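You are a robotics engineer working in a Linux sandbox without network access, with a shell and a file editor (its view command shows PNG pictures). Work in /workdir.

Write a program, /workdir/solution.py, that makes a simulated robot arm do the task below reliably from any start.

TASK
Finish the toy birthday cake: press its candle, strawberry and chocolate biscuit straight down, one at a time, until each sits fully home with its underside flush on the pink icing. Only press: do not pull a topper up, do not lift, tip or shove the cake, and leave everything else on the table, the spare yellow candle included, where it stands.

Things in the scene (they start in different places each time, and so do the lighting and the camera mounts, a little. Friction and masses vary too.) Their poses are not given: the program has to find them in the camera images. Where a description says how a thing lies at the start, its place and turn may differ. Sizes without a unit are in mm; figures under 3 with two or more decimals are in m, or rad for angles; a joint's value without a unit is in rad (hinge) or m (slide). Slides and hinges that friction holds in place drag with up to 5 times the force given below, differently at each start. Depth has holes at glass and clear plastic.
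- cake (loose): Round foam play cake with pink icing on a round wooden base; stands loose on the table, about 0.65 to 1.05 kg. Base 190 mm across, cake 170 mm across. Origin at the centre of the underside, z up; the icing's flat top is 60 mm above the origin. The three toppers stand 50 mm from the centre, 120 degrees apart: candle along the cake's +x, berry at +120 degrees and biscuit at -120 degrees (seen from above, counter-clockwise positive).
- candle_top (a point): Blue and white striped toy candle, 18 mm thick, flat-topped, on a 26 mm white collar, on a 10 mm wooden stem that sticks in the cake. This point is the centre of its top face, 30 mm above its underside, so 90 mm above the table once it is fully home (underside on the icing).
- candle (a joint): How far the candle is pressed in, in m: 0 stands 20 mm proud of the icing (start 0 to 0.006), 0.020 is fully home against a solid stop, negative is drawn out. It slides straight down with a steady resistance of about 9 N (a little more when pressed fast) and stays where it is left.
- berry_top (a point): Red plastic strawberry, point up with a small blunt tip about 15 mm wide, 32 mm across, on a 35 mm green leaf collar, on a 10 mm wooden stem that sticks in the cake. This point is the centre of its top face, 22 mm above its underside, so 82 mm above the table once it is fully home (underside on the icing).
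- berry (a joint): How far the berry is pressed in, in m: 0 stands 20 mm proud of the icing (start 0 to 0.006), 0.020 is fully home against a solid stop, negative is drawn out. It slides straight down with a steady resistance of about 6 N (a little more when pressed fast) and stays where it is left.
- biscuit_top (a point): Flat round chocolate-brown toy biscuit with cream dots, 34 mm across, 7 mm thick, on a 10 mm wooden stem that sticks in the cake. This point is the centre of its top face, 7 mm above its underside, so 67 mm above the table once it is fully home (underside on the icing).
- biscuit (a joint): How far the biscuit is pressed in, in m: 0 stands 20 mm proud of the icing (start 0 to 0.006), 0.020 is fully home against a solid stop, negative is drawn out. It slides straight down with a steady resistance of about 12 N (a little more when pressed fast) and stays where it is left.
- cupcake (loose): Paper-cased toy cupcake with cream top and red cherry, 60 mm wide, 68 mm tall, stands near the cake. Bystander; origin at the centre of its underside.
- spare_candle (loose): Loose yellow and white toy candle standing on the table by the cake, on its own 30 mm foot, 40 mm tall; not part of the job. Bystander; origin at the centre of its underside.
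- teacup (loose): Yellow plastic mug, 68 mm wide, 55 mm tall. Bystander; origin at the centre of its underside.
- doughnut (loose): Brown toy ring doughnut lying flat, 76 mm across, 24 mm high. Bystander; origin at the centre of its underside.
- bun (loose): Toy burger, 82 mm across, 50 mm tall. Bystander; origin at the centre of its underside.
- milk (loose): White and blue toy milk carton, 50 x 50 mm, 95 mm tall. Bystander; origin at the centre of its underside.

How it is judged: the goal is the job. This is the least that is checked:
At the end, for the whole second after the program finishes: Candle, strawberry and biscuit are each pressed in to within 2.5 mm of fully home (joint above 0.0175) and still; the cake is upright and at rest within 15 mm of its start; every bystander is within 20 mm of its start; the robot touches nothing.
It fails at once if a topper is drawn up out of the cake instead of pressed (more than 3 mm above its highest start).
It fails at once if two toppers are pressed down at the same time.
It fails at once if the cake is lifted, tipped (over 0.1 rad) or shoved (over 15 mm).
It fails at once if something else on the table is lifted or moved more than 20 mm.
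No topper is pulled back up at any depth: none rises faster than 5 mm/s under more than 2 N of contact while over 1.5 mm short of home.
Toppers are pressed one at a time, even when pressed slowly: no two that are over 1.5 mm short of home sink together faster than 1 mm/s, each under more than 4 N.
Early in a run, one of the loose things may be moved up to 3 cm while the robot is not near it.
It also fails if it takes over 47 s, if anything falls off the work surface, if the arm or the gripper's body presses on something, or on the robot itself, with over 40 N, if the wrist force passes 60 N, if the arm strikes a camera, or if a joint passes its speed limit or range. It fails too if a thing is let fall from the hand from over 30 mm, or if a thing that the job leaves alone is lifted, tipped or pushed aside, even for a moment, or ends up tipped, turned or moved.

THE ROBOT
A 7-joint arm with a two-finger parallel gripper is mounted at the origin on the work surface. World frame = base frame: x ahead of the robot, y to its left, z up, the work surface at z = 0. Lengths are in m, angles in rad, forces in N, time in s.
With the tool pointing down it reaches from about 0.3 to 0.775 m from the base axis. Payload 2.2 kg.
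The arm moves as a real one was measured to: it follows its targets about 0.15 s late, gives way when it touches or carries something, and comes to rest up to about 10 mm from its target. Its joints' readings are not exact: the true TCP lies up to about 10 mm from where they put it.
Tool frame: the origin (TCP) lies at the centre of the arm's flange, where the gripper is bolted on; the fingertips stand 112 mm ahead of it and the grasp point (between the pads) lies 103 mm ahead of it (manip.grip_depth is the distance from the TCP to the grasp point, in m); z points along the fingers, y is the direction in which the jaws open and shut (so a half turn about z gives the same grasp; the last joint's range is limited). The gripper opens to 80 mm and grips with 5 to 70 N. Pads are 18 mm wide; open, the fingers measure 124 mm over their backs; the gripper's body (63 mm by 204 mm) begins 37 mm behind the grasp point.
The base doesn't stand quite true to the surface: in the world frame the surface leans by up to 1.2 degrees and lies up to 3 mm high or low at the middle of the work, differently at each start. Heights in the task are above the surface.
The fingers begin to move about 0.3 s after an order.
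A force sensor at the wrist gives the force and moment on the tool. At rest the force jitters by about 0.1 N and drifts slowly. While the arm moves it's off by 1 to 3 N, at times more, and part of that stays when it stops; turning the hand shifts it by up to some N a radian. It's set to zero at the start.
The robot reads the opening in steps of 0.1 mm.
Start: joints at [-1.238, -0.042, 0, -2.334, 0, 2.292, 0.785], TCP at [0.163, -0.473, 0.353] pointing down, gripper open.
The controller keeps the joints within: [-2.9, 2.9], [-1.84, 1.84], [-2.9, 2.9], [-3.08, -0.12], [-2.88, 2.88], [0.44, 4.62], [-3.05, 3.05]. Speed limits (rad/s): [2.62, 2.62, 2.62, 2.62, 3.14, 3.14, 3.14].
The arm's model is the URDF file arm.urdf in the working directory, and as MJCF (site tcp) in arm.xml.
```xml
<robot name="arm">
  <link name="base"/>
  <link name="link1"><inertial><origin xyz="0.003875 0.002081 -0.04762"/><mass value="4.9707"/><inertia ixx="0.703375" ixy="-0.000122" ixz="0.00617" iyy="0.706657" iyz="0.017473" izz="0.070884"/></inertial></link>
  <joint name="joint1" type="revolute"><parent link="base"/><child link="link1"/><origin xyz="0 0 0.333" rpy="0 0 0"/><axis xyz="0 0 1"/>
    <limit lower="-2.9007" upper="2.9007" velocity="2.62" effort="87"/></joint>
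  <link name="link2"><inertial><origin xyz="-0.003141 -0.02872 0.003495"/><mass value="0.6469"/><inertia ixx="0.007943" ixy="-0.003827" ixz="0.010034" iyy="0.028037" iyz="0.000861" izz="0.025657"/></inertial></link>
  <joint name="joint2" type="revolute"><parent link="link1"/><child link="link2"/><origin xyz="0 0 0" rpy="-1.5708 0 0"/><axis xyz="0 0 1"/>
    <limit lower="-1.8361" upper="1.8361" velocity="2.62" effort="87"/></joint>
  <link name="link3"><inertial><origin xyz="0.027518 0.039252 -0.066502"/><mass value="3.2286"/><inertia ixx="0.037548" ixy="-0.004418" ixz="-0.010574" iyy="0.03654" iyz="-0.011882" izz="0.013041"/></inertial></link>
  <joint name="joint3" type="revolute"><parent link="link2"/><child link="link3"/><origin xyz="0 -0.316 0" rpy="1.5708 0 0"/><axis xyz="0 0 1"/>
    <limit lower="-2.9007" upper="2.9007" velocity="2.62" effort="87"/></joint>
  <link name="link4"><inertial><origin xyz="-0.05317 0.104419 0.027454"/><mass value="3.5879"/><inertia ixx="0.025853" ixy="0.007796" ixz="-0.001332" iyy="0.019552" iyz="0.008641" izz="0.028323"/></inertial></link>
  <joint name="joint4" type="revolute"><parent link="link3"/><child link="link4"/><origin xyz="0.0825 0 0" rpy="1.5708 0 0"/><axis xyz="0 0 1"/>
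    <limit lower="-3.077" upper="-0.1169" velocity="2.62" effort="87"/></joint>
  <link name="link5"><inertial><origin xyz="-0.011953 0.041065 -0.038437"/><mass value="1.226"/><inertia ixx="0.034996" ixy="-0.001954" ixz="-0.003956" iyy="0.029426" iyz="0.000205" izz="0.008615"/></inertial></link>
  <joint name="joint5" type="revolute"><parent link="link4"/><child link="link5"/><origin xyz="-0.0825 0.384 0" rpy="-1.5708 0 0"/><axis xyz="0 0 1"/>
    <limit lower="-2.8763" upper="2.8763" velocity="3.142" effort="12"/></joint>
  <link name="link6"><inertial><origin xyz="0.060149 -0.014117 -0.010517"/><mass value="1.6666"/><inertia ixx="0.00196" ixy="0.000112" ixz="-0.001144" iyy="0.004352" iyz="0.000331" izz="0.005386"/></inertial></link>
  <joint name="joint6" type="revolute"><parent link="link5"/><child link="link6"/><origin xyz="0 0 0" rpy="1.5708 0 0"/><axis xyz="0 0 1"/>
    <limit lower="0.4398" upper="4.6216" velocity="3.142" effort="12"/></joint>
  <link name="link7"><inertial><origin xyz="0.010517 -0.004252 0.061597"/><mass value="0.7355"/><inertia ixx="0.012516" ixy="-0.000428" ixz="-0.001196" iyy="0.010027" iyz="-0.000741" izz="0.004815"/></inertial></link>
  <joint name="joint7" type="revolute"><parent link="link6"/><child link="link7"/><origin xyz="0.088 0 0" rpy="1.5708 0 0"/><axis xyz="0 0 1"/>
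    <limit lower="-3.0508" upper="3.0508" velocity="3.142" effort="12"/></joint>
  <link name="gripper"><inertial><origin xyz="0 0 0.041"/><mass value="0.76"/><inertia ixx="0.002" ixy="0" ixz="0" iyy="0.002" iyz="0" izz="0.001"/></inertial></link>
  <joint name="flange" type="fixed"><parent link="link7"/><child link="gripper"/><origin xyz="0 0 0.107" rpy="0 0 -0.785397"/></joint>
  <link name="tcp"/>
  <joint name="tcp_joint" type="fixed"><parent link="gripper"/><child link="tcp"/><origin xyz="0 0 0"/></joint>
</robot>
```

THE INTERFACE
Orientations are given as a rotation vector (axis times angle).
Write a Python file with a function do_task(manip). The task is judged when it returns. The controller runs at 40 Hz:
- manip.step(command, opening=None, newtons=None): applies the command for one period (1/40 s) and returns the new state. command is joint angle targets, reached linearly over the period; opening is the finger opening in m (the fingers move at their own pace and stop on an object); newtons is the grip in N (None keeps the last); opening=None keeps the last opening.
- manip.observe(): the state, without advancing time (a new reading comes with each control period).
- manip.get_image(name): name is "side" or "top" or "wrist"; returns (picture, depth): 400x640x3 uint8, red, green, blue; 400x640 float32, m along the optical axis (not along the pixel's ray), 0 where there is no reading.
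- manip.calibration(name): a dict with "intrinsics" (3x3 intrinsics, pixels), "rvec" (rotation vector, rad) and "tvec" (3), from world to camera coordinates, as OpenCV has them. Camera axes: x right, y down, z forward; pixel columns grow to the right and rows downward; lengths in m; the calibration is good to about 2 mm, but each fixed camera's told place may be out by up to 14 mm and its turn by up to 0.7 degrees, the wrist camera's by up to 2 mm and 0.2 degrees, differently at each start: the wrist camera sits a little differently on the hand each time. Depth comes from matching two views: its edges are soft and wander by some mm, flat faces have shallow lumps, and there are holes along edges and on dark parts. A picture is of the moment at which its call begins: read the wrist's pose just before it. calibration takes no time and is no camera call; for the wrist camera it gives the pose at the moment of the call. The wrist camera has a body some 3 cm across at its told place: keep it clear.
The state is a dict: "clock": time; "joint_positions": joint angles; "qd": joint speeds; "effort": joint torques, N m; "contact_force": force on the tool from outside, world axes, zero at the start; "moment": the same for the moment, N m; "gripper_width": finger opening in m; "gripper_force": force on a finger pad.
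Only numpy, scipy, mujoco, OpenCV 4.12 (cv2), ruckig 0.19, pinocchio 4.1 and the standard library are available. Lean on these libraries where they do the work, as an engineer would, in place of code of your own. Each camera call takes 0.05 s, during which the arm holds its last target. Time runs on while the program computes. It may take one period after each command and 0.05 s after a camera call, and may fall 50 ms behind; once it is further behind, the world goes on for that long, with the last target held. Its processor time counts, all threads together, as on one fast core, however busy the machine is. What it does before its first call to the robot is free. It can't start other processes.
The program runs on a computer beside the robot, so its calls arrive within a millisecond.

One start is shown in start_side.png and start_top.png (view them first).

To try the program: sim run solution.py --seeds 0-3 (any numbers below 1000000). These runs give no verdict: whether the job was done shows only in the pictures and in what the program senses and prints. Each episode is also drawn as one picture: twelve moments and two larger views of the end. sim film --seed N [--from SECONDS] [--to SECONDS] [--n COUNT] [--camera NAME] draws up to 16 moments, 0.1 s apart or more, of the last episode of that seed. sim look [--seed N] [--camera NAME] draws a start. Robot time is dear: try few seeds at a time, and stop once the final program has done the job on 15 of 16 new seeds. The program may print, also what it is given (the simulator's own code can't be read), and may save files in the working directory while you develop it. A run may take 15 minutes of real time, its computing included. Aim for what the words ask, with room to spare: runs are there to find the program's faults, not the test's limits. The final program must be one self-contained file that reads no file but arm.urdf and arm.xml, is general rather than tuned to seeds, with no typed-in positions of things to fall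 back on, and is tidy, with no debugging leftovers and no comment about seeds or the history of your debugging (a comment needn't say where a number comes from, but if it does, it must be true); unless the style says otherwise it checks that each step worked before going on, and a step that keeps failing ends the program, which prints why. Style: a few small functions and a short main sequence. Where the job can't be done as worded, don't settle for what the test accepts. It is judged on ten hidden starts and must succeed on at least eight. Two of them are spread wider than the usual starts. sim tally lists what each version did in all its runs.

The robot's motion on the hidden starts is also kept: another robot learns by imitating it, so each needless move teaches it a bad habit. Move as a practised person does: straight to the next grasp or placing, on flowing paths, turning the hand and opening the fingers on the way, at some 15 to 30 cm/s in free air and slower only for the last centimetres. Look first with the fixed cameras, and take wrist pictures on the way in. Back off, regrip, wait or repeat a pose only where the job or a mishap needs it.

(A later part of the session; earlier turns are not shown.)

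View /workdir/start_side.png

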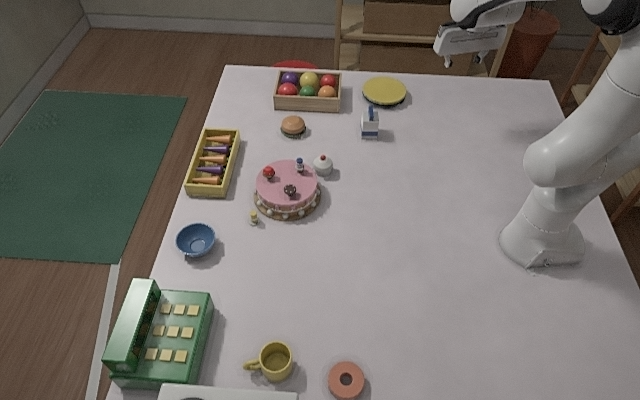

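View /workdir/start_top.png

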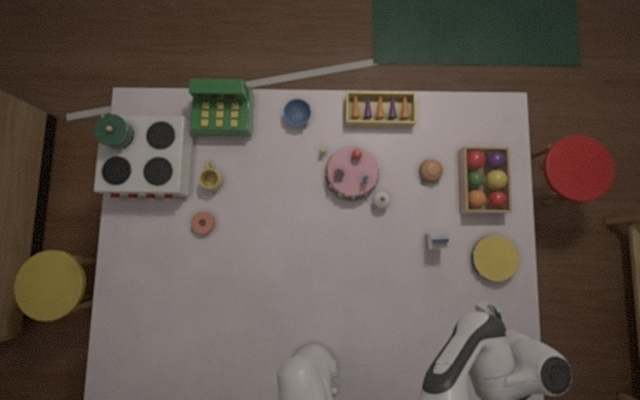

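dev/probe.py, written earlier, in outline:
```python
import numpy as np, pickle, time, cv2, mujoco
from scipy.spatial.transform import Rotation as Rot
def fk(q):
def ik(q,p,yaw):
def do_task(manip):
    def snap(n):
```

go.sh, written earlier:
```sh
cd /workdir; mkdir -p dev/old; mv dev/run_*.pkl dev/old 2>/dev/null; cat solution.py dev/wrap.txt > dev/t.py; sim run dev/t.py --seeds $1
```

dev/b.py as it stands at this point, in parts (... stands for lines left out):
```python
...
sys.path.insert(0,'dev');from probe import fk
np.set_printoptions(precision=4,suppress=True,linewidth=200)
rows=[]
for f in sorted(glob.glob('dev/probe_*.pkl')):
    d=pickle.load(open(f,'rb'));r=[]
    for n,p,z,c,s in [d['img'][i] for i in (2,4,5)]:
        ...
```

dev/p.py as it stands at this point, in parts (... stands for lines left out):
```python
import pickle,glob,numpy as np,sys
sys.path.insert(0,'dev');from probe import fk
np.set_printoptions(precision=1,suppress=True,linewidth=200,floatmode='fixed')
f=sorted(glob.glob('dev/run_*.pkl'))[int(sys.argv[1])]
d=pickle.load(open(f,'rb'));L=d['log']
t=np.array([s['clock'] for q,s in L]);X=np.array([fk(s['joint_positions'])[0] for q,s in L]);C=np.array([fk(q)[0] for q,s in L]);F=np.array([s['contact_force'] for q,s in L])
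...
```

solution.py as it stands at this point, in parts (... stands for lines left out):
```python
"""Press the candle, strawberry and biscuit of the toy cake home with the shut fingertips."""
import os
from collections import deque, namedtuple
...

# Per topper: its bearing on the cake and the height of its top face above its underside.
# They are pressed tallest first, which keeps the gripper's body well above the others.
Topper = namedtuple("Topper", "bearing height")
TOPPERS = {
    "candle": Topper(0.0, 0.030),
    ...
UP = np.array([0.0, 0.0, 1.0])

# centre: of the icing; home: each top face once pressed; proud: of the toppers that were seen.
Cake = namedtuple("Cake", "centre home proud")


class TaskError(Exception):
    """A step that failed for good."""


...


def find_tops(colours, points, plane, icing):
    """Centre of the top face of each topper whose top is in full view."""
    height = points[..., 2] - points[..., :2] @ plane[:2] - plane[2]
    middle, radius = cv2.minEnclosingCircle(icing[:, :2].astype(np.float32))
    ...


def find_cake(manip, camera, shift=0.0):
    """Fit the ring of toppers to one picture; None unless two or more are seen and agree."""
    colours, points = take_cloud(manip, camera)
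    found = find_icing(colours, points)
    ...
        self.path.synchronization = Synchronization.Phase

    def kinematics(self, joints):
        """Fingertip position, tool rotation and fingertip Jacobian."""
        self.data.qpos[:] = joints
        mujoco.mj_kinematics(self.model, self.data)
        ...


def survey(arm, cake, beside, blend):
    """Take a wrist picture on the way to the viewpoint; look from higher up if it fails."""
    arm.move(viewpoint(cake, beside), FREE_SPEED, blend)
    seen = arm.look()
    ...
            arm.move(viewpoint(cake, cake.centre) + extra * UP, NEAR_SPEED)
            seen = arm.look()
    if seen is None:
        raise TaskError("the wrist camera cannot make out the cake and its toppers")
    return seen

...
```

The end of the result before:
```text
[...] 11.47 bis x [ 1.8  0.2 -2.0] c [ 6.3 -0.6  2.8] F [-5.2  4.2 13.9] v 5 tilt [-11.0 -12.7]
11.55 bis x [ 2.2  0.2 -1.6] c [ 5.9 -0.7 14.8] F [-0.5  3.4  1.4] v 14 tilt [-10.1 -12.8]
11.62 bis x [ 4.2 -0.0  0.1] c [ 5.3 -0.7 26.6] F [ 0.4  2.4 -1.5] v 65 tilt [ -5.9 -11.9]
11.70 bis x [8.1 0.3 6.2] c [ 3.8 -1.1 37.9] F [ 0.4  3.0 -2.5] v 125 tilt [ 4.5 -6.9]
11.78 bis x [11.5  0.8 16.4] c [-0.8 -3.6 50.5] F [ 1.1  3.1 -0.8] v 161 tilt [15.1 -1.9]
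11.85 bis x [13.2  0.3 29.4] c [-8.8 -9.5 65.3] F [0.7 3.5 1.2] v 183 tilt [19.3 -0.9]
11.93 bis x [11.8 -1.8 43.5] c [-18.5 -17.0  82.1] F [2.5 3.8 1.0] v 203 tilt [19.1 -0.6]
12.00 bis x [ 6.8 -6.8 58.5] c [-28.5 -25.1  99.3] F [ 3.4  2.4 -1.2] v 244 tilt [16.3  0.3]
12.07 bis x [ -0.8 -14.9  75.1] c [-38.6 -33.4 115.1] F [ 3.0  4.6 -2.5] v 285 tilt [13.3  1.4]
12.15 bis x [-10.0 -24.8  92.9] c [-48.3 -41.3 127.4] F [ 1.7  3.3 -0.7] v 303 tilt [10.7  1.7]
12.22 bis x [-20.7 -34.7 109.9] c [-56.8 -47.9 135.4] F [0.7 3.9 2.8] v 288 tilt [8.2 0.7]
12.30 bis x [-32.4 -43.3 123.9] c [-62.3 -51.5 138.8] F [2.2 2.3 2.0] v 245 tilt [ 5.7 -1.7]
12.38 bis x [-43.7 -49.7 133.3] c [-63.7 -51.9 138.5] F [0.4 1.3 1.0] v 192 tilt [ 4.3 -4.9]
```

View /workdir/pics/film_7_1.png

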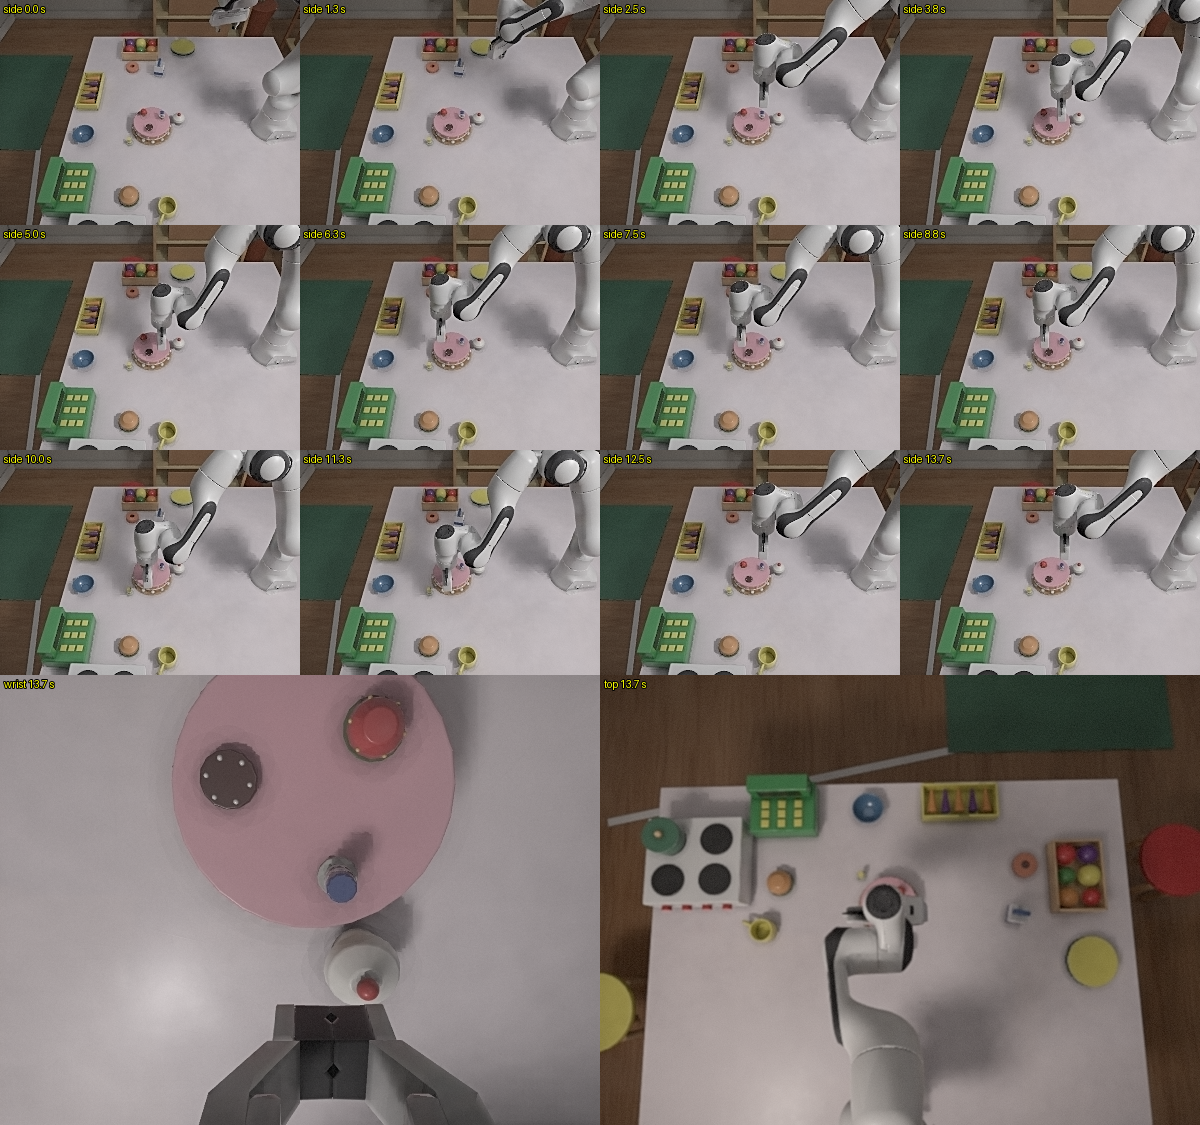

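```bash
cd /workdir; cat > solution.py <<'E'
"""Press the candle, strawberry and biscuit of the toy cake home with the shut fingertips."""
from collections import deque, namedtuple

import cv2
import mujoco
import numpy as np
from ruckig import InputParameter, OutputParameter, Ruckig, Synchronization
from scipy.spatial.transform import Rotation

# Per topper: its bearing on the cake and the height of its top face above its underside.
# They are pressed tallest first, which keeps the gripper's body well above the others.
Topper = namedtuple("Topper", "bearing height")
TOPPERS = {
    "candle": Topper(0.0, 0.030),
    "berry": Topper(2 * np.pi / 3, 0.022),
    "biscuit": Topper(-2 * np.pi / 3, 0.007),
}
RING = 0.050            # cake centre to topper
ICING_RADIUS, ICING_HEIGHT = 0.085, 0.060
STROKE = 0.020          # the most a topper stands proud
HOME_GAP = 0.0012       # a topper seen less proud than this is home

DT = 1 / 40
TIP = 0.112             # flange to fingertips
GRIP = 40.0
FREE_SPEED, NEAR_SPEED, PRESS_SPEED = 0.28, 0.18, 0.04
CLEARANCE = 0.028       # fingertips above the toppers while crossing the cake
TOUCH_FORCE, SEAT_FORCE, FORCE_LIMIT = 3.5, 7.0, 53.0
ROUNDS = 3
UP = np.array([0.0, 0.0, 1.0])
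MODEL = mujoco.MjModel.from_xml_path("arm.xml")

# centre: of the icing; home: each top face once pressed; proud: of the toppers that were seen.
Cake = namedtuple("Cake", "centre home proud")


class TaskError(Exception):
    """A step that failed for good."""


# ---------------------------------------------------------------- seeing

def take_cloud(manip, camera):
    """Colour planes and world x, y, z planes (NaN where there is no depth) of one picture."""
    calib = manip.calibration(camera)
    picture, depth = manip.get_image(camera)
    rot = Rotation.from_rotvec(calib["rvec"]).as_matrix()
    rays = (rot.T @ np.linalg.inv(calib["intrinsics"])).astype(np.float32)
    origin = (-rot.T @ calib["tvec"]).astype(np.float32)
    depth = np.where(depth > 0, depth, np.nan)
    v, u = np.indices(depth.shape, np.float32, sparse=True)
    points = np.array([o + depth * (a * u + b * v + c) for o, (a, b, c) in zip(origin, rays)])
    return np.array(cv2.split(picture), np.float32), points


def blobs(mask, count, min_pixels):
    """The count largest connected parts of a mask."""
    _, labels, stats, _ = cv2.connectedComponentsWithStats(mask.astype(np.uint8))
    sizes = stats[1:, cv2.CC_STAT_AREA]
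    return [labels == i + 1 for i in np.argsort(-sizes)[:count] if sizes[i] >= min_pixels]


def fit_plane(points):
    """(a, b, c) of the plane z = a x + b y + c on which most of the points lie."""
    x, y, z = points[:, ::1 + points.shape[1] // 3000].astype(float)
    design = np.c_[x, y, np.ones_like(x)]
    plane = np.array([0.0, 0.0, np.median(z)])
    for _ in range(4):
        miss = np.abs(design @ plane - z)
        flat = miss <= 3 * np.median(miss)
        plane = np.linalg.lstsq(design[flat], z[flat], rcond=None)[0]
    return plane.tolist()


def height_above(plane, points):
    return points[2] - plane[0] * points[0] - plane[1] * points[1] - plane[2]


def find_icing(colours, points):
    """The points of the largest pink patch at the icing's height above the table, or None."""
    sparse = points[:, ::4, ::4]
    table = fit_plane(sparse[:, np.abs(sparse[2]) < 0.035])
    red, green, blue = colours
    pink = (red > 1.08 * green) & (red < 1.7 * green) & (blue > 0.9 * green)
    parts = blobs(pink & (np.abs(height_above(table, points) - ICING_HEIGHT) < 0.012), 1, 400)
    return points[:, parts[0]] if parts else None


def name_by_colour(red, green, blue):
    if np.mean(red > 1.6 * green) > 0.25:
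        return "berry"
    return "candle" if np.mean(blue > 1.1 * red) > 0.08 else "biscuit"


def find_tops(colours, points, plane, icing):
    """Centre of the top face of each topper whose top is in full view."""
    height = height_above(plane, points)
    (x, y), radius = cv2.minEnclosingCircle(np.ascontiguousarray(icing[:2, ::5].T))
    on_cake = (points[0] - x) ** 2 + (points[1] - y) ** 2 < (radius - 0.005) ** 2
    hidden = np.pad(height[1:-1, 1:-1] > 0.07, 1, constant_values=True)  # fingers, picture's rim
    hidden = cv2.dilate(hidden.astype(np.uint8), np.ones((11, 11), np.uint8)) > 0
    tops = {}
    for part in blobs(on_cake & (height > 0.004) & (height < 0.06), 3, icing.shape[1] / 100):
        face = part & (height > np.percentile(height[part], 90) - 0.002)
        if not hidden[face].any():
            x, y, z = points[:, face]
            off_centre = np.hypot(x - x.mean(), y - y.mean())
            top = [x.mean(), y.mean(), np.median(z[off_centre <= np.percentile(off_centre, 30)])]
            tops.setdefault(name_by_colour(*colours[:, part]), np.array(top, float))
    return tops


def find_cake(manip, camera):
    """Fit the ring of toppers to one picture; None unless two or more are seen and agree."""
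    colours, points = take_cloud(manip, camera)
    icing = find_icing(colours, points)
    if icing is None:
        return None
    plane = fit_plane(icing)
    tops = find_tops(colours, points, plane, icing)
    if len(tops) < 2:
        return None
    ring = {name: RING * np.exp(1j * t.bearing) for name, t in TOPPERS.items()}  # x + iy
    model = np.array([ring[name] for name in tops])
    seen = np.array([complex(*top[:2]) for top in tops.values()])
    turn = np.exp(1j * np.angle(np.vdot(model - model.mean(), seen - seen.mean())))
    centre = seen.mean() - turn * model.mean()
    spread = np.percentile(np.hypot(icing[0] - centre.real, icing[1] - centre.imag), 98)
    if np.abs(centre + turn * model - seen).max() > 0.008 or spread > ICING_RADIUS + 0.012:
        return None

    def on_icing(spot):
        return np.array([spot.real, spot.imag, np.dot(plane, [spot.real, spot.imag, 1.0])])

    home = {name: on_icing(centre + turn * ring[name]) + t.height * UP for name, t in TOPPERS.items()}
    return Cake(on_icing(centre), home, {name: top[2] - home[name][2] for name, top in tops.items()})


# ---------------------------------------------------------------- moving

class Arm:
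    """Leads the shut fingertips, pointing down, along jerk-limited paths in (x, y, z, yaw)."""

    def __init__(self, manip, yaw):
        self.manip, self.yaw = manip, yaw
        self.data = mujoco.MjData(MODEL)
        self.command = np.array(manip.observe()["joint_positions"], float)
        self.tip, rot, _ = self.kinematics(self.command)    # where the fingertips are
        self.point = self.tip.copy()                        # where the path has got to
        self.trim = np.zeros(3)                             # added to the path to offset friction
        self.force = np.zeros(3)
        self.planner, self.path, self.out = Ruckig(4, DT), InputParameter(4), OutputParameter(4)
        self.path.current_position = [*self.point, np.arctan2(rot[1, 0], rot[0, 0])]
        self.path.max_acceleration = [0.6, 0.6, 0.9, 2.0]
        self.path.max_jerk = [4.0, 4.0, 8.0, 12.0]

    def kinematics(self, joints):
        """Fingertip position, tool rotation and fingertip Jacobian."""
        self.data.qpos[:] = joints
        mujoco.mj_kinematics(MODEL, self.data)
        mujoco.mj_comPos(MODEL, self.data)
        rot = self.data.site("tcp").xmat.reshape(3, 3).copy()
        tip = self.data.site("tcp").xpos + TIP * rot[:, 2]
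        jac = np.zeros((6, 7))
        mujoco.mj_jac(MODEL, self.data, jac[:3], jac[3:], tip, MODEL.body("gripper").id)
        return tip, rot, jac

    def step(self, goal, speeds, sync):
        """Advance one period towards goal, within the given speed on each axis."""
        self.path.target_position = [*goal, self.yaw]
        self.path.max_velocity = [*speeds, 0.9]
        self.path.synchronization = sync
        self.planner.update(self.path, self.out)
        self.out.pass_to_input(self.path)
        self.point = np.array(self.out.new_position[:3])
        wanted = Rotation.from_euler("xz", [np.pi, self.out.new_position[3]]).as_matrix()
        for _ in range(2):
            tip, rot, jac = self.kinematics(self.command)
            turn = Rotation.from_matrix(wanted @ rot.T).as_rotvec()
            error = np.r_[self.point + self.trim - tip, turn]
            self.command += jac.T @ np.linalg.solve(jac @ jac.T + 1e-4 * np.eye(6), error)
        state = self.manip.step(self.command.copy(), 0.0, GRIP)
        self.tip = self.kinematics(state["joint_positions"])[0]
        self.force = np.array(state["contact_force"])

    def move(self, goal, speed, blend=1e-4):
        """Head straight for goal; within blend of it, hand over to the next move under way."""
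        way = np.abs(goal - self.point)
        speeds = speed * np.maximum(way / max(np.linalg.norm(way), 1e-6), 0.5)
        while np.linalg.norm(goal - self.point) > blend:
            self.step(goal, speeds, Synchronization.Phase)

    def rise(self, height):
        """Go straight up until the path is about to reach height, if it is below that."""
        if self.point[2] < height:
            self.move(np.r_[self.point[:2], height], NEAR_SPEED, 0.018)


# ---------------------------------------------------------------- the job

def viewpoint(cake, beside):
    """Where the wrist camera sees the toppers past the fingers, level with the point beside."""
    out = np.r_[cake.centre[:2], 0.0] / np.linalg.norm(cake.centre[:2])
    across = np.cross(UP, out)
    return cake.centre - 0.022 * out + across * (across @ (beside - cake.centre)) + 0.135 * UP


def survey(arm, cake, beside, blend):
    """Take a wrist picture on the way to the viewpoint; look from higher up if it fails."""
    arm.move(viewpoint(cake, beside), FREE_SPEED, blend)
    seen = find_cake(arm.manip, "wrist")
    for extra in (0.05, 0.10):
        if seen is None:
            arm.move(viewpoint(cake, cake.centre) + extra * UP, NEAR_SPEED)
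            seen = find_cake(arm.manip, "wrist")
    if seen is None:
        raise TaskError("the wrist camera cannot make out the cake and its toppers")
    return seen


def push_down(arm, home, top):
    """Come down on a topper and push; True once it stops dead at its home height."""
    goal = home - 0.08 * UP    # the arm gives way, so the path has to run on below the topper
    rest, load, drag = arm.force, np.zeros(3), []
    points, heights = deque(maxlen=7), deque([arm.tip[2]], maxlen=3)
    while arm.point[2] > goal[2] + 0.001:
        speed = np.interp(arm.point[2] - top[2], [0.015, 0.045], [PRESS_SPEED, NEAR_SPEED])
        speed *= np.interp(load[2], [28.0, 45.0], [1.0, 0.3])
        arm.step(goal, [NEAR_SPEED, NEAR_SPEED, speed], Synchronization.No)
        points.append(arm.point)
        heights.append(arm.tip[2])
        if arm.tip[2] > top[2] + 0.006:
            rest = rest + 0.3 * (arm.force - rest)
        load = arm.force - rest
        if load[2] > TOUCH_FORCE:
            arm.trim[:2] += 0.002 * DT * load[:2]    # yield sideways, so the cake is not shoved
        elif np.linalg.norm(points[0][:2] - home[:2]) < 0.002 and len(points) == points.maxlen:
            arm.trim[:2] += 4.0 * DT * (home - arm.tip)[:2]
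        sinking = heights[0] - heights[-1] > 0.0003
        if sinking and load[2] > TOUCH_FORCE:
            drag.append(load[2])
        stopped = not sinking and arm.tip[2] < home[2] + 0.005
        if np.linalg.norm(arm.force) > FORCE_LIMIT or arm.tip[2] < home[2] - 0.010:
            return stopped
        if stopped and drag and load[2] > np.median(drag) + SEAT_FORCE:
            return True
    return False


def press(arm, cake, name):
    """Cross to one topper and press it; True if it was felt to go home."""
    home = cake.home[name]
    top = home + cake.proud.get(name, STROKE) * UP
    cruise = max(top[2], cake.home["candle"][2]) + CLEARANCE
    arm.rise(cruise)
    arm.move(np.r_[home[:2], cruise], NEAR_SPEED, 0.02)
    arm.manip.mark(name, home, top)
    return push_down(arm, home, top)


def finish_cake(manip):
    cake = find_cake(manip, "side") or find_cake(manip, "top")
    if cake is None:
        raise TaskError("neither fixed camera shows the cake and its toppers")
    arm = Arm(manip, yaw=np.arctan2(cake.centre[1], cake.centre[0]))
    cake = survey(arm, cake, cake.home["candle"], blend=0.012)
    left = list(TOPPERS)
    for _ in range(ROUNDS):
        while left and press(arm, cake, left[0]):
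            left.pop(0)
        arm.rise(cake.home["candle"][2] + STROKE + CLEARANCE if left else arm.tip[2] + 0.04)
        cake = survey(arm, cake, cake.centre, blend=1e-4)
        left = [name for name in TOPPERS
                if cake.proud.get(name, STROKE if name in left else 0.0) > HOME_GAP]
        if not left:
            return cake
    raise TaskError(f"not home after {ROUNDS} rounds of pressing: {', '.join(left)}")


def do_task(manip):
    try:
        cake = finish_cake(manip)
    except TaskError as error:
        print(f"Stopped: {error}")
        return
    gaps = ", ".join(f"{name} {1000 * gap:.1f} mm" for name, gap in cake.proud.items())
    print(f"All toppers are home. Gaps seen above the icing: {gaps}")
E
python dev/c.py 'dev/probe_*.pkl';python dev/c.py 'dev/run_*.pkl'
cat > dev/s.py <<'E'
import pickle,glob,numpy as np,sys
sys.path.insert(0,'dev');sys.path.insert(0,'.');from probe import fk
import solution as S
np.set_printoptions(precision=1,suppress=True,linewidth=200,floatmode='fixed')
class M:
    def __init__(s,p,z,c):s.a=p,z;s.c=c
    def calibration(s,n):return s.c
    def get_image(s,n):return s.a
for f in sorted(glob.glob('dev/run_*.pkl')):
    d=pickle.load(open(f,'rb'));L=d['log']
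    t=np.array([s['clock'] for q,s in L]);X=np.array([fk(s['joint_positions'])[0] for q,s in L]);F=np.array([s['contact_force'] for q,s in L])
    ks=[S.find_cake(M(p,z,c),n) for n,p,z,c,s in d['img']]
    print('T %.1f'%t[-1],'gaps',np.diff(t)[np.diff(t)>.03]*1e3,'centre',ks[-1].centre*1e3,'yaw %.0f'%np.degrees(np.arctan2(*(ks[-1].home['candle']-ks[-1].centre)[1::-1])),[(i[0],k and len(k.proud),k and str((k.centre-ks[-1].centre)*1e3)) for i,k in zip(d['img'],ks)])
    Ms=d['marks']
    for j,(i,n,h,top) in enumerate(Ms):
        e=Ms[j+1][0] if j+1<len(Ms) else len(L)
        z=X[i:e,2];lo=i+z.argmin();c=i+np.argmax((F[i:e,2]-F[i:i+8,2].mean()>4)&(z<top[2]+.006));r=F[c-8:c-2].mean(0)
        sl=[k for k in range(c+3,lo) if X[k-1,2]-X[k,2]>3e-4];pk=i+F[i:e,2].argmax()
        print('   %-7s t %.1f proud %.1f travel %.1f endz %.1f'%(n,t[c],1e3*(top-h)[2],1e3*(X[c,2]-X[lo,2]),1e3*(X[lo,2]-h[2])),'xy0',1e3*(X[c]-h)[:2],'xy1',1e3*(X[lo]-h)[:2],'vs final',1e3*(X[c]-ks[-1].home[n])[:2],'drag',np.median(F[sl]-r,0),'peak',F[pk]-r)
E
```

```bash
cd /workdir; bash dev/go.sh 1-4; python dev/s.py; python dev/p.py 0 3
```

```text
side 0.0 0.016 (array([0.647 , 0.0466, 0.0522]), array([0.6053, 0.0743, 0.0827]), {'biscuit': 19.6, 'candle': 15.9, 'berry': 16.5})
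top 0.05 0.010 (array([0.6609, 0.042 , 0.0642]), array([0.619 , 0.0694, 0.0944]), {'berry': 16.6, 'biscuit': 22.1, 'candle': 14.8})
wrist 2.225 0.007 None
wrist 2.65 0.011 (array([0.6567, 0.0373, 0.072 ]), array([0.6147, 0.0644, 0.1012]), {'berry': 17.1, 'candle': 15.9})
wrist 4.5 0.015 (array([0.6589, 0.0394, 0.0719]), array([0.6171, 0.0669, 0.1011]), {'biscuit': 19.1, 'berry': 17.1})
wrist 5.95 0.021 (array([0.6585, 0.04  , 0.0717]), array([0.6166, 0.0673, 0.1009]), {'biscuit': 19.1, 'berry': 17.1})
wrist 7.4 0.015 None
side 0.0 0.012 (array([0.5374, 0.0082, 0.0569]), array([ 0.4904, -0.0088,  0.089 ]), {'biscuit': 15.6, 'berry': 18.2, 'candle': 16.6})
top 0.05 0.009 (array([0.5273, 0.025 , 0.058 ]), array([0.4798, 0.0095, 0.0892]), {'berry': 20.7, 'biscuit': 15.8, 'candle': 19.1})
wrist 2.225 0.012 None
wrist 2.65 0.012 (array([0.5456, 0.0057, 0.0676]), array([ 0.4984, -0.0108,  0.0979]), {'biscuit': 16.2, 'candle': 16.5})
wrist 4.5 0.016 (array([0.5469, 0.0089, 0.068 ]), array([ 0.4997, -0.0075,  0.098 ]), {'berry': 18.6, 'biscuit': 16.1, 'candle': 16.7})
wrist 5.95 0.018 (array([0.5463, 0.0096, 0.0676]), array([ 0.4991, -0.007 ,  0.0976]), {'berry': 18.7, 'biscuit': 16.2})
wrist 7.4 0.016 (array([0.5464, 0.0106, 0.0681]), array([ 0.4993, -0.006 ,  0.0981]), {'biscuit': 16.2, 'candle': 16.6})
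side 0.0 0.010 (array([0.5679, 0.0484, 0.0563]), array([0.5215, 0.0299, 0.0853]), {'biscuit': 16.6, 'berry': 13.1, 'candle': 17.1})
top 0.05 0.011 (array([0.5646, 0.0374, 0.072 ]), array([0.5183, 0.0186, 0.1013]), {'berry': 14.3, 'biscuit': 18.3})
wrist 2.225 0.011 None
wrist 2.65 0.013 (array([0.5574, 0.0305, 0.0668]), array([0.511 , 0.0118, 0.0959]), {'biscuit': 15.9, 'candle': 18.6})
wrist 4.5 0.015 (array([0.5587, 0.0336, 0.0673]), array([0.5122, 0.0152, 0.0961]), {'berry': 14.1, 'biscuit': 15.9})
wrist 5.95 0.019 (array([0.5585, 0.0343, 0.0671]), array([0.512 , 0.0157, 0.0959]), {'berry': 14.1, 'biscuit': 15.8})
wrist 7.4 0.017 (array([0.5581, 0.0356, 0.0677]), array([0.5118, 0.0168, 0.0964]), {'berry': 14.1, 'biscuit': 15.8, 'candle': 18.6})
side 0.0 0.048 (array([0.647 , 0.0466, 0.0522]), array([0.6053, 0.0743, 0.0827]), {'biscuit': 19.6, 'candle': 15.9, 'berry': 16.5})
wrist 2.825 0.032 (array([0.6579, 0.0396, 0.0727]), array([0.6159, 0.0668, 0.1019]), {'berry': 17.1, 'candle': 15.9})
wrist 12.95 0.047 (array([0.6603, 0.0385, 0.0722]), array([0.618 , 0.0651, 0.1013]), {'biscuit': -0.0, 'berry': -0.5, 'candle': 0.2})
side 0.0 0.020 (array([0.5374, 0.0082, 0.0569]), array([ 0.4904, -0.0088,  0.089 ]), {'biscuit': 15.6, 'berry': 18.2, 'candle': 16.6})
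wrist 2.35 0.013 (array([0.5462, 0.0066, 0.0678]), array([ 0.4989, -0.0098,  0.098 ]), {'biscuit': 16.2, 'candle': 16.7})
wrist 12.375 0.016 (array([0.5481, 0.0081, 0.068 ]), array([ 0.5007, -0.0078,  0.0981]), {'berry': -0.6, 'biscuit': -0.1, 'candle': -0.3})
```

```text
seed 1: ran (13.15 s)
  peaks (forces smoothed over 0.04 s; joint_speed as a share of its limit): {'wrist_N': 34.46, 'joint_speed': 0.25}
  printed:
    All toppers are home. Gaps seen above the icing: berry -0.5 mm, biscuit -0.1 mm, candle -0.4 mm
seed 2: ran (13.12 s)
  peaks (forces smoothed over 0.04 s; joint_speed as a share of its limit): {'wrist_N': 33.48, 'joint_speed': 0.24}
  printed:
    All toppers are home. Gaps seen above the icing: berry -0.6 mm, biscuit -0.1 mm, candle -0.2 mm
seed 3: ran (13.22 s)
  peaks (forces smoothed over 0.04 s; joint_speed as a share of its limit): {'wrist_N': 30.65, 'joint_speed': 0.24}
  printed:
    All toppers are home. Gaps seen above the icing: biscuit 0.2 mm, berry -0.4 mm, candle 0.2 mm
seed 4: ran (12.5 s)
  peaks (forces smoothed over 0.04 s; joint_speed as a share of its limit): {'wrist_N': 34.25, 'joint_speed': 0.24}
  printed:
    All toppers are home. Gaps seen above the icing: berry -0.5 mm, biscuit 0.0 mm, candle 0.3 mm
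seed 1 drawn, picture: /workdir/pics/film_11_1.png
seed 2 drawn, picture: /workdir/pics/film_11_2.png
seed 3 drawn, picture: /workdir/pics/film_11_3.png
seed 4 drawn, picture: /workdir/pics/film_11_4.png
4 run
T 11.2 gaps [75.0] centre [581.7 -57.1  67.7] yaw -86 [('side', 3, '[ -9.2  -0.7 -14.5]'), ('wrist', 3, '[-1.6 -1.5 -0.4]'), ('wrist', 3, '[0.0 0.0 0.0]')]
   candle  t 3.6 proud 16.4 travel 16.7 endz -0.4 xy0 [ 2.0 -0.6] xy1 [ 1.9 -0.6] vs final [ 0.4 -2.1] drag [-1.1  0.5 12.1] peak [-6.3  1.5 36.9]
   berry   t 6.4 proud 14.0 travel 15.1 endz -0.1 xy0 [0.7 0.3] xy1 [0.8 0.2] vs final [-0.9 -1.2] drag [ 1.1  0.8 12.5] peak [-9.4  0.6 30.1]
   biscuit t 9.2 proud 16.7 travel 17.2 endz 1.1 xy0 [-2.0 -0.8] xy1 [-2.0 -0.7] vs final [-3.6 -2.3] drag [-3.1  0.9 12.7] peak [-15.7   3.6  42.3]
T 11.8 gaps [75.0] centre [548.6   8.1  67.6] yaw -160 [('side', 3, '[-11.2   0.1 -10.7]'), ('wrist', 2, '[-2.3 -1.5  0.2]'), ('wrist', 3, '[0.0 0.0 0.0]')]
   candle  t 3.9 proud 16.7 travel 17.4 endz -3.2 xy0 [ 0.3 -0.3] xy1 [ 0.8 -0.3] vs final [-2.0 -1.5] drag [-3.4  0.8 13.9] peak [-10.4   1.4  34.5]
   berry   t 6.8 proud 20.0 travel 20.0 endz -4.7 xy0 [-2.3 -0.9] xy1 [-2.2 -0.7] vs final [-4.8 -2.6] drag [-0.8  1.0 12.7] peak [-10.1   1.4  31.3]
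   biscuit t 9.8 proud 16.3 travel 16.4 endz -2.8 xy0 [-0.1  1.0] xy1 [-0.1  1.2] vs final [-2.1 -0.5] drag [-2.7  0.6 12.8] peak [-13.4   0.6  33.1]
T 11.9 gaps [75.0] centre [ 590.2 -144.6   64.9] yaw 142 [('side', 3, '[-9.5 11.0  2.5]'), ('wrist', 2, '[-2.5  0.5  0.5]'), ('wrist', 3, '[0.0 0.0 0.0]')]
   candle  t 3.7 proud 18.1 travel 18.1 endz -1.7 xy0 [ 0.2 -0.7] xy1 [ 1.2 -0.5] vs final [-2.5 -0.3] drag [-2.1  1.1 12.9] peak [-9.2  2.9 34.3]
   berry   t 6.7 proud 19.2 travel 20.3 endz -3.4 xy0 [-1.9 -0.0] xy1 [-1.0 -0.0] vs final [-4.2  0.5] drag [ 0.2  0.6 12.5] peak [-6.9  3.3 30.4]
   biscuit t 9.7 proud 20.0 travel 16.7 endz -2.4 xy0 [-1.5  0.9] xy1 [-0.9  1.0] vs final [-4.1  1.6] drag [-0.6  0.7 12.3] peak [-11.1   3.4  36.6]
T 11.8 gaps [75.0] centre [560.1  33.7  67.4] yaw -158 [('side', 3, '[  7.8  14.8 -11.1]'), ('wrist', 3, '[-1.9 -1.0  0.2]'), ('wrist', 3, '[0.0 0.0 0.0]')]
   candle  t 4.1 proud 18.6 travel 19.2 endz -2.4 xy0 [ 0.0 -0.1] xy1 [0.5 0.3] vs final [-1.8 -1.2] drag [-3.5  0.7 13.0] peak [-10.4   0.4  31.3]
   berry   t 7.0 proud 14.0 travel 15.1 endz -4.1 xy0 [-1.3 -1.0] xy1 [-0.9 -0.8] vs final [-3.1 -1.9] drag [-0.3  0.4 11.5] peak [-11.0  -0.0  29.7]
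   biscuit t 9.8 proud 15.9 travel 15.9 endz -2.1 xy0 [-1.1  1.0] xy1 [-0.6  1.4] vs final [-3.1  0.1] drag [-3.5  0.5 12.6] peak [-11.7  -0.9  31.6]
 1.55 can x [-201.0 -143.2  113.5] c [-167.6 -120.7  107.8] F [ 0.8 -1.3 -0.9] v 273 tilt [-20.8  -5.9]
 1.62 can x [-187.3 -127.8  111.8] c [-152.5 -106.2  105.8] F [ 0.8 -1.8  0.1] v 276 tilt [-16.9  -7.2]
 1.70 can x [-173.0 -112.8  110.1] c [-137.4  -91.7  103.7] F [ 0.9 -1.0 -0.6] v 280 tilt [-12.3  -5.8]
 1.77 can x [-158.2  -97.8  108.5] c [-122.3  -77.3  101.6] F [ 2.2 -1.5 -0.4] v 282 tilt [-7.5 -1.7]
 1.85 can x [-143.4  -83.1  106.8] c [-107.3  -62.8   99.6] F [ 2.8  0.6 -0.1] v 275 tilt [-4.2  2.0]
 1.93 can x [-128.8  -68.8  105.0] c [-92.2 -48.3  97.5] F [ 3.5 -1.6  1.0] v 271 tilt [-2.5  3.7]
 2.00 can x [-114.3  -54.7  103.1] c [-77.2 -33.9  95.4] F [ 1.7 -1.4  1.6] v 271 tilt [-1.4  4.6]
 2.08 can x [-99.6 -40.7 101.2] c [-63.2 -20.6  93.5] F [ 3.1 -0.1  1.5] v 272 tilt [0.6 5.0]
 2.15 can x [-84.9 -26.8  99.3] c [-52.0  -9.8  92.0] F [1.0 1.4 0.5] v 267 tilt [3.6 5.3]
 2.27 can x [-62.6  -6.4  95.7] c [-44.1  -2.2  90.9] F [ 1.8  0.5 -0.5] v 203 tilt [9.4 6.4]
 2.35 can x [-53.4   1.0  93.1] c [-38.9   2.0  89.0] F [ 4.0  0.6 -0.7] v 117 tilt [11.4  8.3]
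 2.42 can x [-47.7   3.6  90.8] c [-34.8   3.3  83.7] F [ 2.4 -0.7 -0.0] v 73 tilt [11.9  8.9]
 2.50 can x [-43.6   4.6  88.5] c [-30.2   3.0  76.9] F [ 2.6 -1.2  0.0] v 60 tilt [11.5  8.6]
 2.58 can x [-40.6   5.1  84.9] c [-23.6   2.4  70.0] F [ 2.2 -0.6  0.4] v 69 tilt [8.5 8.3]
 2.65 can x [-37.7   5.4  79.8] c [-15.7   1.9  63.1] F [ 1.5 -0.8  1.3] v 89 tilt [3.5 8.3]
 2.73 can x [-33.1   5.3  73.9] c [-8.2  1.4 56.2] F [ 1.3 -0.0  0.3] v 110 tilt [-0.8  8.7]
 2.80 can x [-26.7   4.9  67.6] c [-2.8  0.5 48.0] F [ 1.0 -1.0  0.2] v 128 tilt [-3.6  9.5]
 2.88 can x [-19.8   4.3  60.4] c [-0.4  0.0 37.9] F [ 1.9 -0.3 -0.2] v 137 tilt [-6.1 11.2]
 2.95 can x [-14.0   3.4  51.6] c [-0.0  0.0 29.0] F [2.6 1.1 1.0] v 146 tilt [-8.9 13.2]
 3.02 can x [-10.7   2.7  40.8] c [ 2.4 -0.6 24.2] F [ 2.2 -0.7 -0.4] v 153 tilt [-12.6  15.7]
 3.10 can x [-9.0  2.4 30.1] c [ 5.4 -1.4 23.6] F [ 1.1 -0.6 -1.1] v 127 tilt [-15.8  18.3]
 3.17 can x [-6.6  1.9 23.0] c [ 7.9 -2.1 24.2] F [ 2.1 -0.5 -0.8] v 74 tilt [-16.5  20.2]
 3.25 can x [-2.8  1.2 21.1] c [ 9.6 -2.6 22.9] F [ 2.3 -0.1 -1.6] v 60 tilt [-13.9  20.8]
 3.33 can x [ 1.6  0.4 22.6] c [10.0 -2.9 19.9] F [ 3.5 -1.2  0.9] v 56 tilt [-7.3 20.0]
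 3.40 can x [ 4.1 -0.2 23.8] c [ 9.2 -2.9 16.9] F [ 3.4 -0.6  0.6] v 18 tilt [-3.0 18.3]
 3.48 can x [ 4.2 -0.4 22.8] c [ 7.9 -2.8 13.9] F [ 2.4 -0.7  0.1] v 30 tilt [-4.3 16.9]
 3.55 can x [ 3.2 -0.5 19.9] c [ 6.7 -2.7 10.9] F [ 2.2 -0.6  0.2] v 48 tilt [-8.9 16.5]
 3.62 can x [ 2.0 -0.6 16.3] c [ 5.9 -2.5  7.9] F [2.3 0.2 9.8] v 31 tilt [-14.1  16.8]
 3.70 can x [ 2.2 -0.6 16.0] c [ 5.4 -2.3  4.9] F [-1.4  0.1  9.4] v 1 tilt [-13.4  16.0]
 3.77 can x [ 2.1 -0.6 15.9] c [ 4.8 -2.1  1.9] F [-1.5  0.6 11.6] v 2 tilt [-13.6  14.5]
 3.85 can x [ 2.0 -0.6 15.7] c [ 4.1 -1.9 -1.1] F [-0.0  0.7 12.2] v 4 tilt [-14.1  12.6]
 3.92 can x [ 1.9 -0.6 15.2] c [ 3.7 -1.7 -4.1] F [ 0.7  0.6 12.1] v 10 tilt [-13.6  10.5]
 4.00 can x [ 1.9 -0.6 14.0] c [ 3.3 -1.5 -7.1] F [ 1.1 -0.4 12.4] v 23 tilt [-12.1   8.6]
 4.08 can x [ 1.9 -0.6 11.9] c [  3.0  -1.4 -10.1] F [ 1.2  0.3 12.5] v 34 tilt [-10.4   7.5]
 4.15 can x [ 1.8 -0.6  9.1] c [  2.8  -1.3 -13.1] F [ 1.1 -0.7 13.1] v 40 tilt [-9.1  7.1]
 4.22 can x [ 1.8 -0.6  5.9] c [  2.6  -1.4 -16.1] F [ 2.7 -0.1 13.1] v 43 tilt [-8.3  7.1]
 4.30 can x [ 1.8 -0.6  2.7] c [  2.5  -1.3 -19.1] F [ 2.4 -0.4 11.8] v 43 tilt [-7.8  7.3]
 4.38 can x [ 1.9 -0.6 -0.3] c [  2.3  -1.2 -22.1] F [-3.6  0.8 37.3] v 17 tilt [-6.8  7.4]
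 4.45 can x [ 1.9 -0.6 -0.3] c [  1.2  -1.0 -24.8] F [-4.1  1.1 24.7] v 1 tilt [-6.2  6.1]
 4.53 can x [ 1.9 -0.6 -0.3] c [  1.2  -1.0 -26.1] F [-3.7  1.2 27.2] v 1 tilt [-6.4  4.7]
 4.60 can x [ 1.9 -0.6 -0.4] c [  1.2  -1.0 -23.2] F [-4.6  1.2 28.8] v 0 tilt [-6.4  3.4]
 4.67 can x [ 1.9 -0.6 -0.3] c [  1.2  -1.0 -15.3] F [-4.4  1.2 26.8] v 2 tilt [-6.3  2.8]
 4.75 can x [ 2.0 -0.6 -0.1] c [ 1.2 -1.0 -3.2] F [-2.9  1.4 19.7] v 4 tilt [-6.0  2.6]
 4.83 can x [ 2.1 -0.6  0.2] c [ 1.2 -1.0 10.3] F [-1.0  1.4  9.4] v 6 tilt [-5.5  2.2]
 4.90 can x [ 2.4 -0.6  0.8] c [ 1.2 -1.0 22.2] F [ 2.5 -0.4 -0.8] v 18 tilt [-4.6  1.7]
 4.97 can x [ 3.6 -1.2  4.0] c [ 1.9 -0.3 29.7] F [ 1.4 -0.7 -1.7] v 81 tilt [ 0.3 -1.1]
 5.05 can x [ 6.4 -1.5 11.7] c [ 4.6  2.6 32.5] F [ 2.6  0.4 -1.5] v 128 tilt [10.9 -4.9]
 5.12 can x [ 8.3 -0.9 21.2] c [ 8.7  8.8 32.7] F [ 2.5 -0.6 -0.5] v 121 tilt [17.2 -9.2]
 5.20 ber x [-28.6 -75.7  37.7] c [-25.1 -59.5  42.0] F [ 2.0 -1.5  0.4] v 93 tilt [ 19.7 -11.6]
 5.28 ber x [-27.0 -69.7  40.8] c [-20.8 -48.1  42.0] F [ 2.4 -1.6  1.0] v 106 tilt [20.6 -9.8]
 5.35 ber x [-25.4 -60.5  41.6] c [-16.5 -36.1  42.0] F [ 0.6 -2.0 -0.6] v 146 tilt [20.6 -7.3]
 5.42 ber x [-23.0 -48.3  42.2] c [-12.2 -24.3  42.0] F [ 1.2 -1.5 -0.5] v 182 tilt [21.0 -5.1]
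 5.50 ber x [-19.6 -34.4  42.9] c [ -7.9 -13.9  41.9] F [ 2.1 -0.6 -0.4] v 193 tilt [21.6 -2.8]
 5.58 ber x [-15.8 -21.0  43.4] c [-3.4 -6.5 40.6] F [2.9 0.2 0.3] v 175 tilt [21.9 -0.7]
 5.65 ber x [-11.8  -9.7  43.7] c [-0.0 -2.4 35.6] F [2.5 0.7 0.2] v 141 tilt [21.7  1.5]
 5.72 ber x [-8.2 -1.5 42.8] c [ 1.2 -1.1 28.7] F [ 2.7 -0.3  1.8] v 100 tilt [20.7  4.9]
 5.80 ber x [-5.8  3.2 39.2] c [ 1.2 -1.0 23.2] F [3.0 0.3 1.9] v 81 tilt [18.0 10.2]
 5.88 ber x [-5.4  3.8 32.6] c [ 2.9 -2.1 21.7] F [ 1.7 -0.7 -0.0] v 101 tilt [10.4 14.0]
 5.95 ber x [-5.6  1.9 25.5] c [ 4.6 -3.0 22.4] F [ 1.4 -1.1 -1.4] v 86 tilt [ 2.1 16.2]
 6.03 ber x [-4.1 -0.4 21.2] c [ 6.1 -3.4 21.7] F [ 2.0 -1.1 -1.1] v 52 tilt [-0.7 17.9]
 6.10 ber x [-1.2 -1.8 20.5] c [ 7.1 -3.1 19.0] F [ 2.0 -0.5 -0.4] v 42 tilt [ 2.1 19.2]
 6.17 ber x [ 1.4 -2.1 21.1] c [ 7.2 -2.5 16.0] F [ 2.6 -0.7 -0.2] v 25 tilt [ 5.8 19.8]
 6.25 ber x [ 2.3 -1.5 20.6] c [ 6.6 -1.9 13.0] F [ 2.2 -0.8  0.8] v 23 tilt [ 6.3 19.9]
 6.33 ber x [ 1.8 -0.5 18.3] c [ 5.9 -1.5 10.0] F [ 1.6 -0.9 -0.0] v 44 tilt [ 3.1 19.7]
 6.40 ber x [ 0.7  0.3 14.9] c [ 5.5 -1.5  7.0] F [ 3.1 -2.4  9.9] v 27 tilt [-1.8 19.0]
 6.47 ber x [ 1.1  0.2 14.7] c [ 5.1 -1.5  4.0] F [-1.9 -0.9  8.4] v 1 tilt [-1.4 17.3]
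 6.55 ber x [ 1.1  0.1 14.7] c [ 4.5 -1.5  1.0] F [-2.3 -0.3 10.5] v 2 tilt [-1.4 16.2]
 6.62 ber x [ 1.0  0.1 14.5] c [ 3.7 -1.4 -2.0] F [-2.1 -0.0 12.2] v 5 tilt [-1.5 14.9]
 6.70 ber x [ 0.8  0.1 14.0] c [ 3.2 -1.3 -5.0] F [ 0.8 -0.5 12.1] v 12 tilt [-2.2 13.1]
 6.78 ber x [ 0.6  0.1 12.9] c [ 3.2 -1.2 -8.0] F [ 3.1 -0.0 12.1] v 17 tilt [-3.0 11.1]
 6.85 ber x [ 0.6  0.1 11.3] c [  3.3  -1.0 -11.0] F [ 3.4  0.1 12.7] v 28 tilt [-2.7  9.7]
 6.92 ber x [0.6 0.2 8.8] c [  3.5  -0.9 -14.0] F [ 3.9  0.3 13.6] v 37 tilt [-2.4  9.1]
 7.00 ber x [0.6 0.2 5.9] c [  3.8  -0.8 -17.0] F [ 3.7 -0.5 13.2] v 41 tilt [-2.2  8.9]
 7.08 ber x [0.6 0.2 2.7] c [  3.9  -0.7 -20.0] F [ 2.7 -0.6 13.4] v 43 tilt [-2.6  8.9]
 7.15 ber x [0.9 0.1 0.0] c [  4.0  -0.7 -23.0] F [-5.9  0.2 28.1] v 12 tilt [-2.4  8.8]
 7.22 ber x [0.9 0.2 0.0] c [  2.7  -0.6 -26.0] F [-6.8 -0.2 25.4] v 2 tilt [-2.2  8.3]
 7.30 ber x [ 0.8  0.2 -0.1] c [  2.7  -0.6 -27.7] F [-5.7 -0.1 28.1] v 1 tilt [-2.4  7.5]
 7.38 ber x [ 0.8  0.2 -0.1] c [  2.7  -0.6 -25.2] F [-6.7  0.0 30.0] v 1 tilt [-2.3  6.3]
 7.45 ber x [ 0.8  0.2 -0.1] c [  2.7  -0.6 -17.7] F [-7.1  0.0 29.3] v 2 tilt [-2.2  5.7]
 7.53 ber x [0.9 0.2 0.1] c [ 2.7 -0.6 -5.7] F [-5.4  0.2 22.7] v 4 tilt [-1.8  5.6]
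 7.60 ber x [1.1 0.1 0.5] c [ 2.7 -0.6  7.7] F [-3.6  0.9 12.4] v 7 tilt [-1.2  5.3]
 7.67 ber x [1.3 0.1 1.1] c [ 2.7 -0.6 20.8] F [ 1.5 -0.0  0.4] v 16 tilt [-0.2  4.9]
 7.75 ber x [ 3.2 -0.1  3.8] c [ 2.4 -0.8 30.9] F [ 2.1 -0.8 -1.7] v 80 tilt [5.0 3.8]
 7.83 ber x [ 6.8 -0.5 11.2] c [ 0.4 -1.3 36.1] F [ 2.8 -1.3 -1.1] v 132 tilt [14.8 -0.0]
 7.90 ber x [ 8.8 -0.8 21.5] c [-4.6 -1.9 37.2] F [3.2 0.8 0.4] v 137 tilt [20.0 -4.9]
 7.97 ber x [ 8.3 -1.4 30.5] c [-13.1  -2.4  37.2] F [2.6 0.1 0.4] v 96 tilt [19.7 -9.7]
 8.05 bis x [90.8  3.9 49.9] c [61.9  2.9 52.6] F [ 3.7 -0.9  1.9] v 85 tilt [ 16.1 -12.4]
 8.12 bis x [82.0  3.3 48.7] c [48.9  2.4 52.6] F [ 3.3 -1.2  0.1] v 151 tilt [  4.6 -13.3]
 8.20 bis x [69.6  2.5 45.5] c [35.6  1.9 52.6] F [ 2.7 -2.0 -0.8] v 180 tilt [-13.1 -13.4]
 8.28 bis x [56.6  1.9 43.2] c [23.3  1.4 52.6] F [ 2.5  0.2 -0.4] v 173 tilt [-25.8 -12.1]
 8.35 bis x [43.8  1.4 42.6] c [13.4  0.8 52.4] F [ 2.1  0.5 -0.3] v 169 tilt [-31.2 -10.3]
 8.43 bis x [31.4  0.8 43.1] c [ 6.8 -0.2 50.0] F [-0.0 -0.4 -0.4] v 160 tilt [-33.1  -9.6]
 8.50 bis x [20.2  0.0 43.9] c [ 3.5 -0.6 43.1] F [-0.3 -0.5 -0.1] v 137 tilt [-32.9 -10.7]
 8.57 bis x [11.2 -1.0 43.4] c [ 2.7 -0.6 33.9] F [ 0.2 -1.5  0.0] v 108 tilt [-31.3 -13.6]
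 8.65 bis x [ 4.6 -0.6 39.7] c [ 2.0 -0.5 25.7] F [ 1.7 -1.2  0.6] v 102 tilt [-29.7 -12.4]
 8.72 bis x [-0.0  0.7 33.7] c [ 1.1 -0.5 21.7] F [1.9 0.1 0.1] v 99 tilt [-28.8  -7.0]
 8.80 bis x [-3.2  1.4 27.6] c [ 1.5 -0.8 21.5] F [ 2.5 -0.2 -0.1] v 80 tilt [-27.8  -0.7]
 8.88 bis x [-4.2  1.3 23.1] c [ 2.6 -1.2 22.0] F [ 1.7 -0.6 -0.5] v 43 tilt [-26.3   4.1]
 8.95 bis x [-3.8  1.0 21.2] c [ 3.8 -1.5 20.3] F [ 2.4 -0.6 -0.4] v 13 tilt [-23.8   6.8]
 9.03 bis x [-3.3  0.7 21.2] c [ 4.9 -1.8 17.3] F [ 2.0 -0.4 -0.1] v 11 tilt [-21.3   7.1]
 9.10 bis x [-2.6  0.4 21.4] c [ 5.8 -2.0 14.3] F [ 2.4 -0.7  0.9] v 9 tilt [-19.6   6.1]
 9.18 bis x [-2.3 -0.2 20.6] c [ 6.6 -2.0 11.3] F [ 1.8 -0.3  1.0] v 23 tilt [-18.7   5.3]
 9.25 bis x [-2.0 -0.8 18.3] c [ 7.2 -1.9  8.3] F [-0.6  0.4 10.0] v 29 tilt [-18.6   5.6]
 9.32 bis x [-1.8 -0.8 17.5] c [ 6.6 -1.9  5.3] F [-3.0  0.3  9.7] v 1 tilt [-18.8   5.0]
 9.40 bis x [-1.8 -0.8 17.5] c [ 5.9 -1.7  2.3] F [-4.0  0.6 12.0] v 2 tilt [-18.7   3.0]
 9.47 bis x [-2.0 -0.8 17.1] c [ 5.1 -1.6 -0.7] F [-1.8  0.7 12.9] v 9 tilt [-19.0   0.6]
 9.55 bis x [-2.0 -0.8 16.0] c [ 4.6 -1.5 -3.7] F [-1.4  0.8 13.4] v 21 tilt [-18.8  -1.4]
 9.62 bis x [-2.0 -0.8 13.9] c [ 4.1 -1.3 -6.7] F [-1.1  0.5 13.5] v 32 tilt [-18.1  -2.5]
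 9.70 bis x [-2.1 -0.7 11.2] c [ 3.7 -1.2 -9.7] F [-1.4  0.4 13.6] v 40 tilt [-17.1  -2.6]
 9.78 bis x [-2.1 -0.7  8.1] c [  3.2  -1.1 -12.7] F [-0.6  0.3 13.8] v 42 tilt [-15.9  -2.3]
 9.85 bis x [-2.1 -0.7  4.9] c [  2.9  -1.1 -15.7] F [-0.6 -0.3 13.4] v 42 tilt [-14.5  -1.8]
 9.93 bis x [-2.2 -0.7  1.9] c [  2.5  -1.0 -18.7] F [ 0.3  0.3 13.3] v 34 tilt [-13.1  -1.4]
10.00 bis x [-2.0 -0.7  1.2] c [  1.4  -0.8 -21.6] F [-6.0  0.9 25.2] v 1 tilt [-11.8  -2.9]
10.07 bis x [-2.0 -0.7  1.2] c [  1.0  -0.8 -23.6] F [-8.7  0.9 30.5] v 0 tilt [-11.6  -5.2]
10.15 bis x [-2.0 -0.7  1.1] c [  1.0  -0.8 -22.4] F [-9.5  1.1 32.6] v 0 tilt [-11.4  -7.4]
10.22 bis x [-2.0 -0.7  1.2] c [  1.0  -0.8 -16.2] F [-8.7  0.9 31.0] v 1 tilt [-11.2  -9.0]
10.30 bis x [-1.9 -0.7  1.3] c [ 1.0 -0.8 -5.2] F [-7.1  1.3 24.8] v 2 tilt [-11.0  -9.2]
10.38 bis x [-1.8 -0.7  1.5] c [ 1.0 -0.8  8.2] F [-4.4  1.5 14.1] v 5 tilt [-10.5  -9.4]
10.45 bis x [-1.6 -0.6  1.9] c [ 1.0 -0.8 21.5] F [ 0.5 -0.3  0.6] v 12 tilt [-9.8 -9.7]
10.53 bis x [ 0.3 -0.5  4.2] c [ 1.1 -0.9 33.0] F [ 1.0 -0.7 -2.7] v 77 tilt [-5.2 -8.3]
10.60 bis x [ 4.6  0.1 11.5] c [ 2.3 -2.1 43.6] F [ 2.1 -1.3 -2.1] v 140 tilt [ 7.3 -4.3]
10.68 bis x [ 8.0 -0.3 22.7] c [ 5.4 -4.8 56.5] F [ 1.5 -0.4  0.3] v 169 tilt [16.5 -3.2]
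10.75 bis x [10.4 -2.0 35.9] c [ 9.0 -7.8 73.5] F [ 2.2 -2.1 -1.7] v 193 tilt [20.9 -5.5]
10.82 bis x [13.1 -5.1 51.0] c [ 12.7 -10.9  91.8] F [ 2.2 -1.2 -2.1] v 224 tilt [23.5 -8.9]
10.90 bis x [16.7 -9.0 68.2] c [ 16.3 -13.9 108.2] F [ 0.6 -0.9 -0.6] v 255 tilt [ 25.5 -11.8]
10.97 bis x [ 20.5 -13.1  87.0] c [ 20.0 -16.9 119.9] F [3.5 0.4 0.8] v 261 tilt [ 27.0 -14.5]
11.05 bis x [ 23.7 -16.6 105.0] c [ 22.9 -19.5 126.5] F [1.5 1.0 2.0] v 225 tilt [ 27.5 -17.6]
11.12 bis x [ 25.7 -19.4 119.0] c [ 23.9 -20.6 128.5] F [ 2.0 -0.7  2.9] v 153 tilt [ 26.6 -20.7]
```

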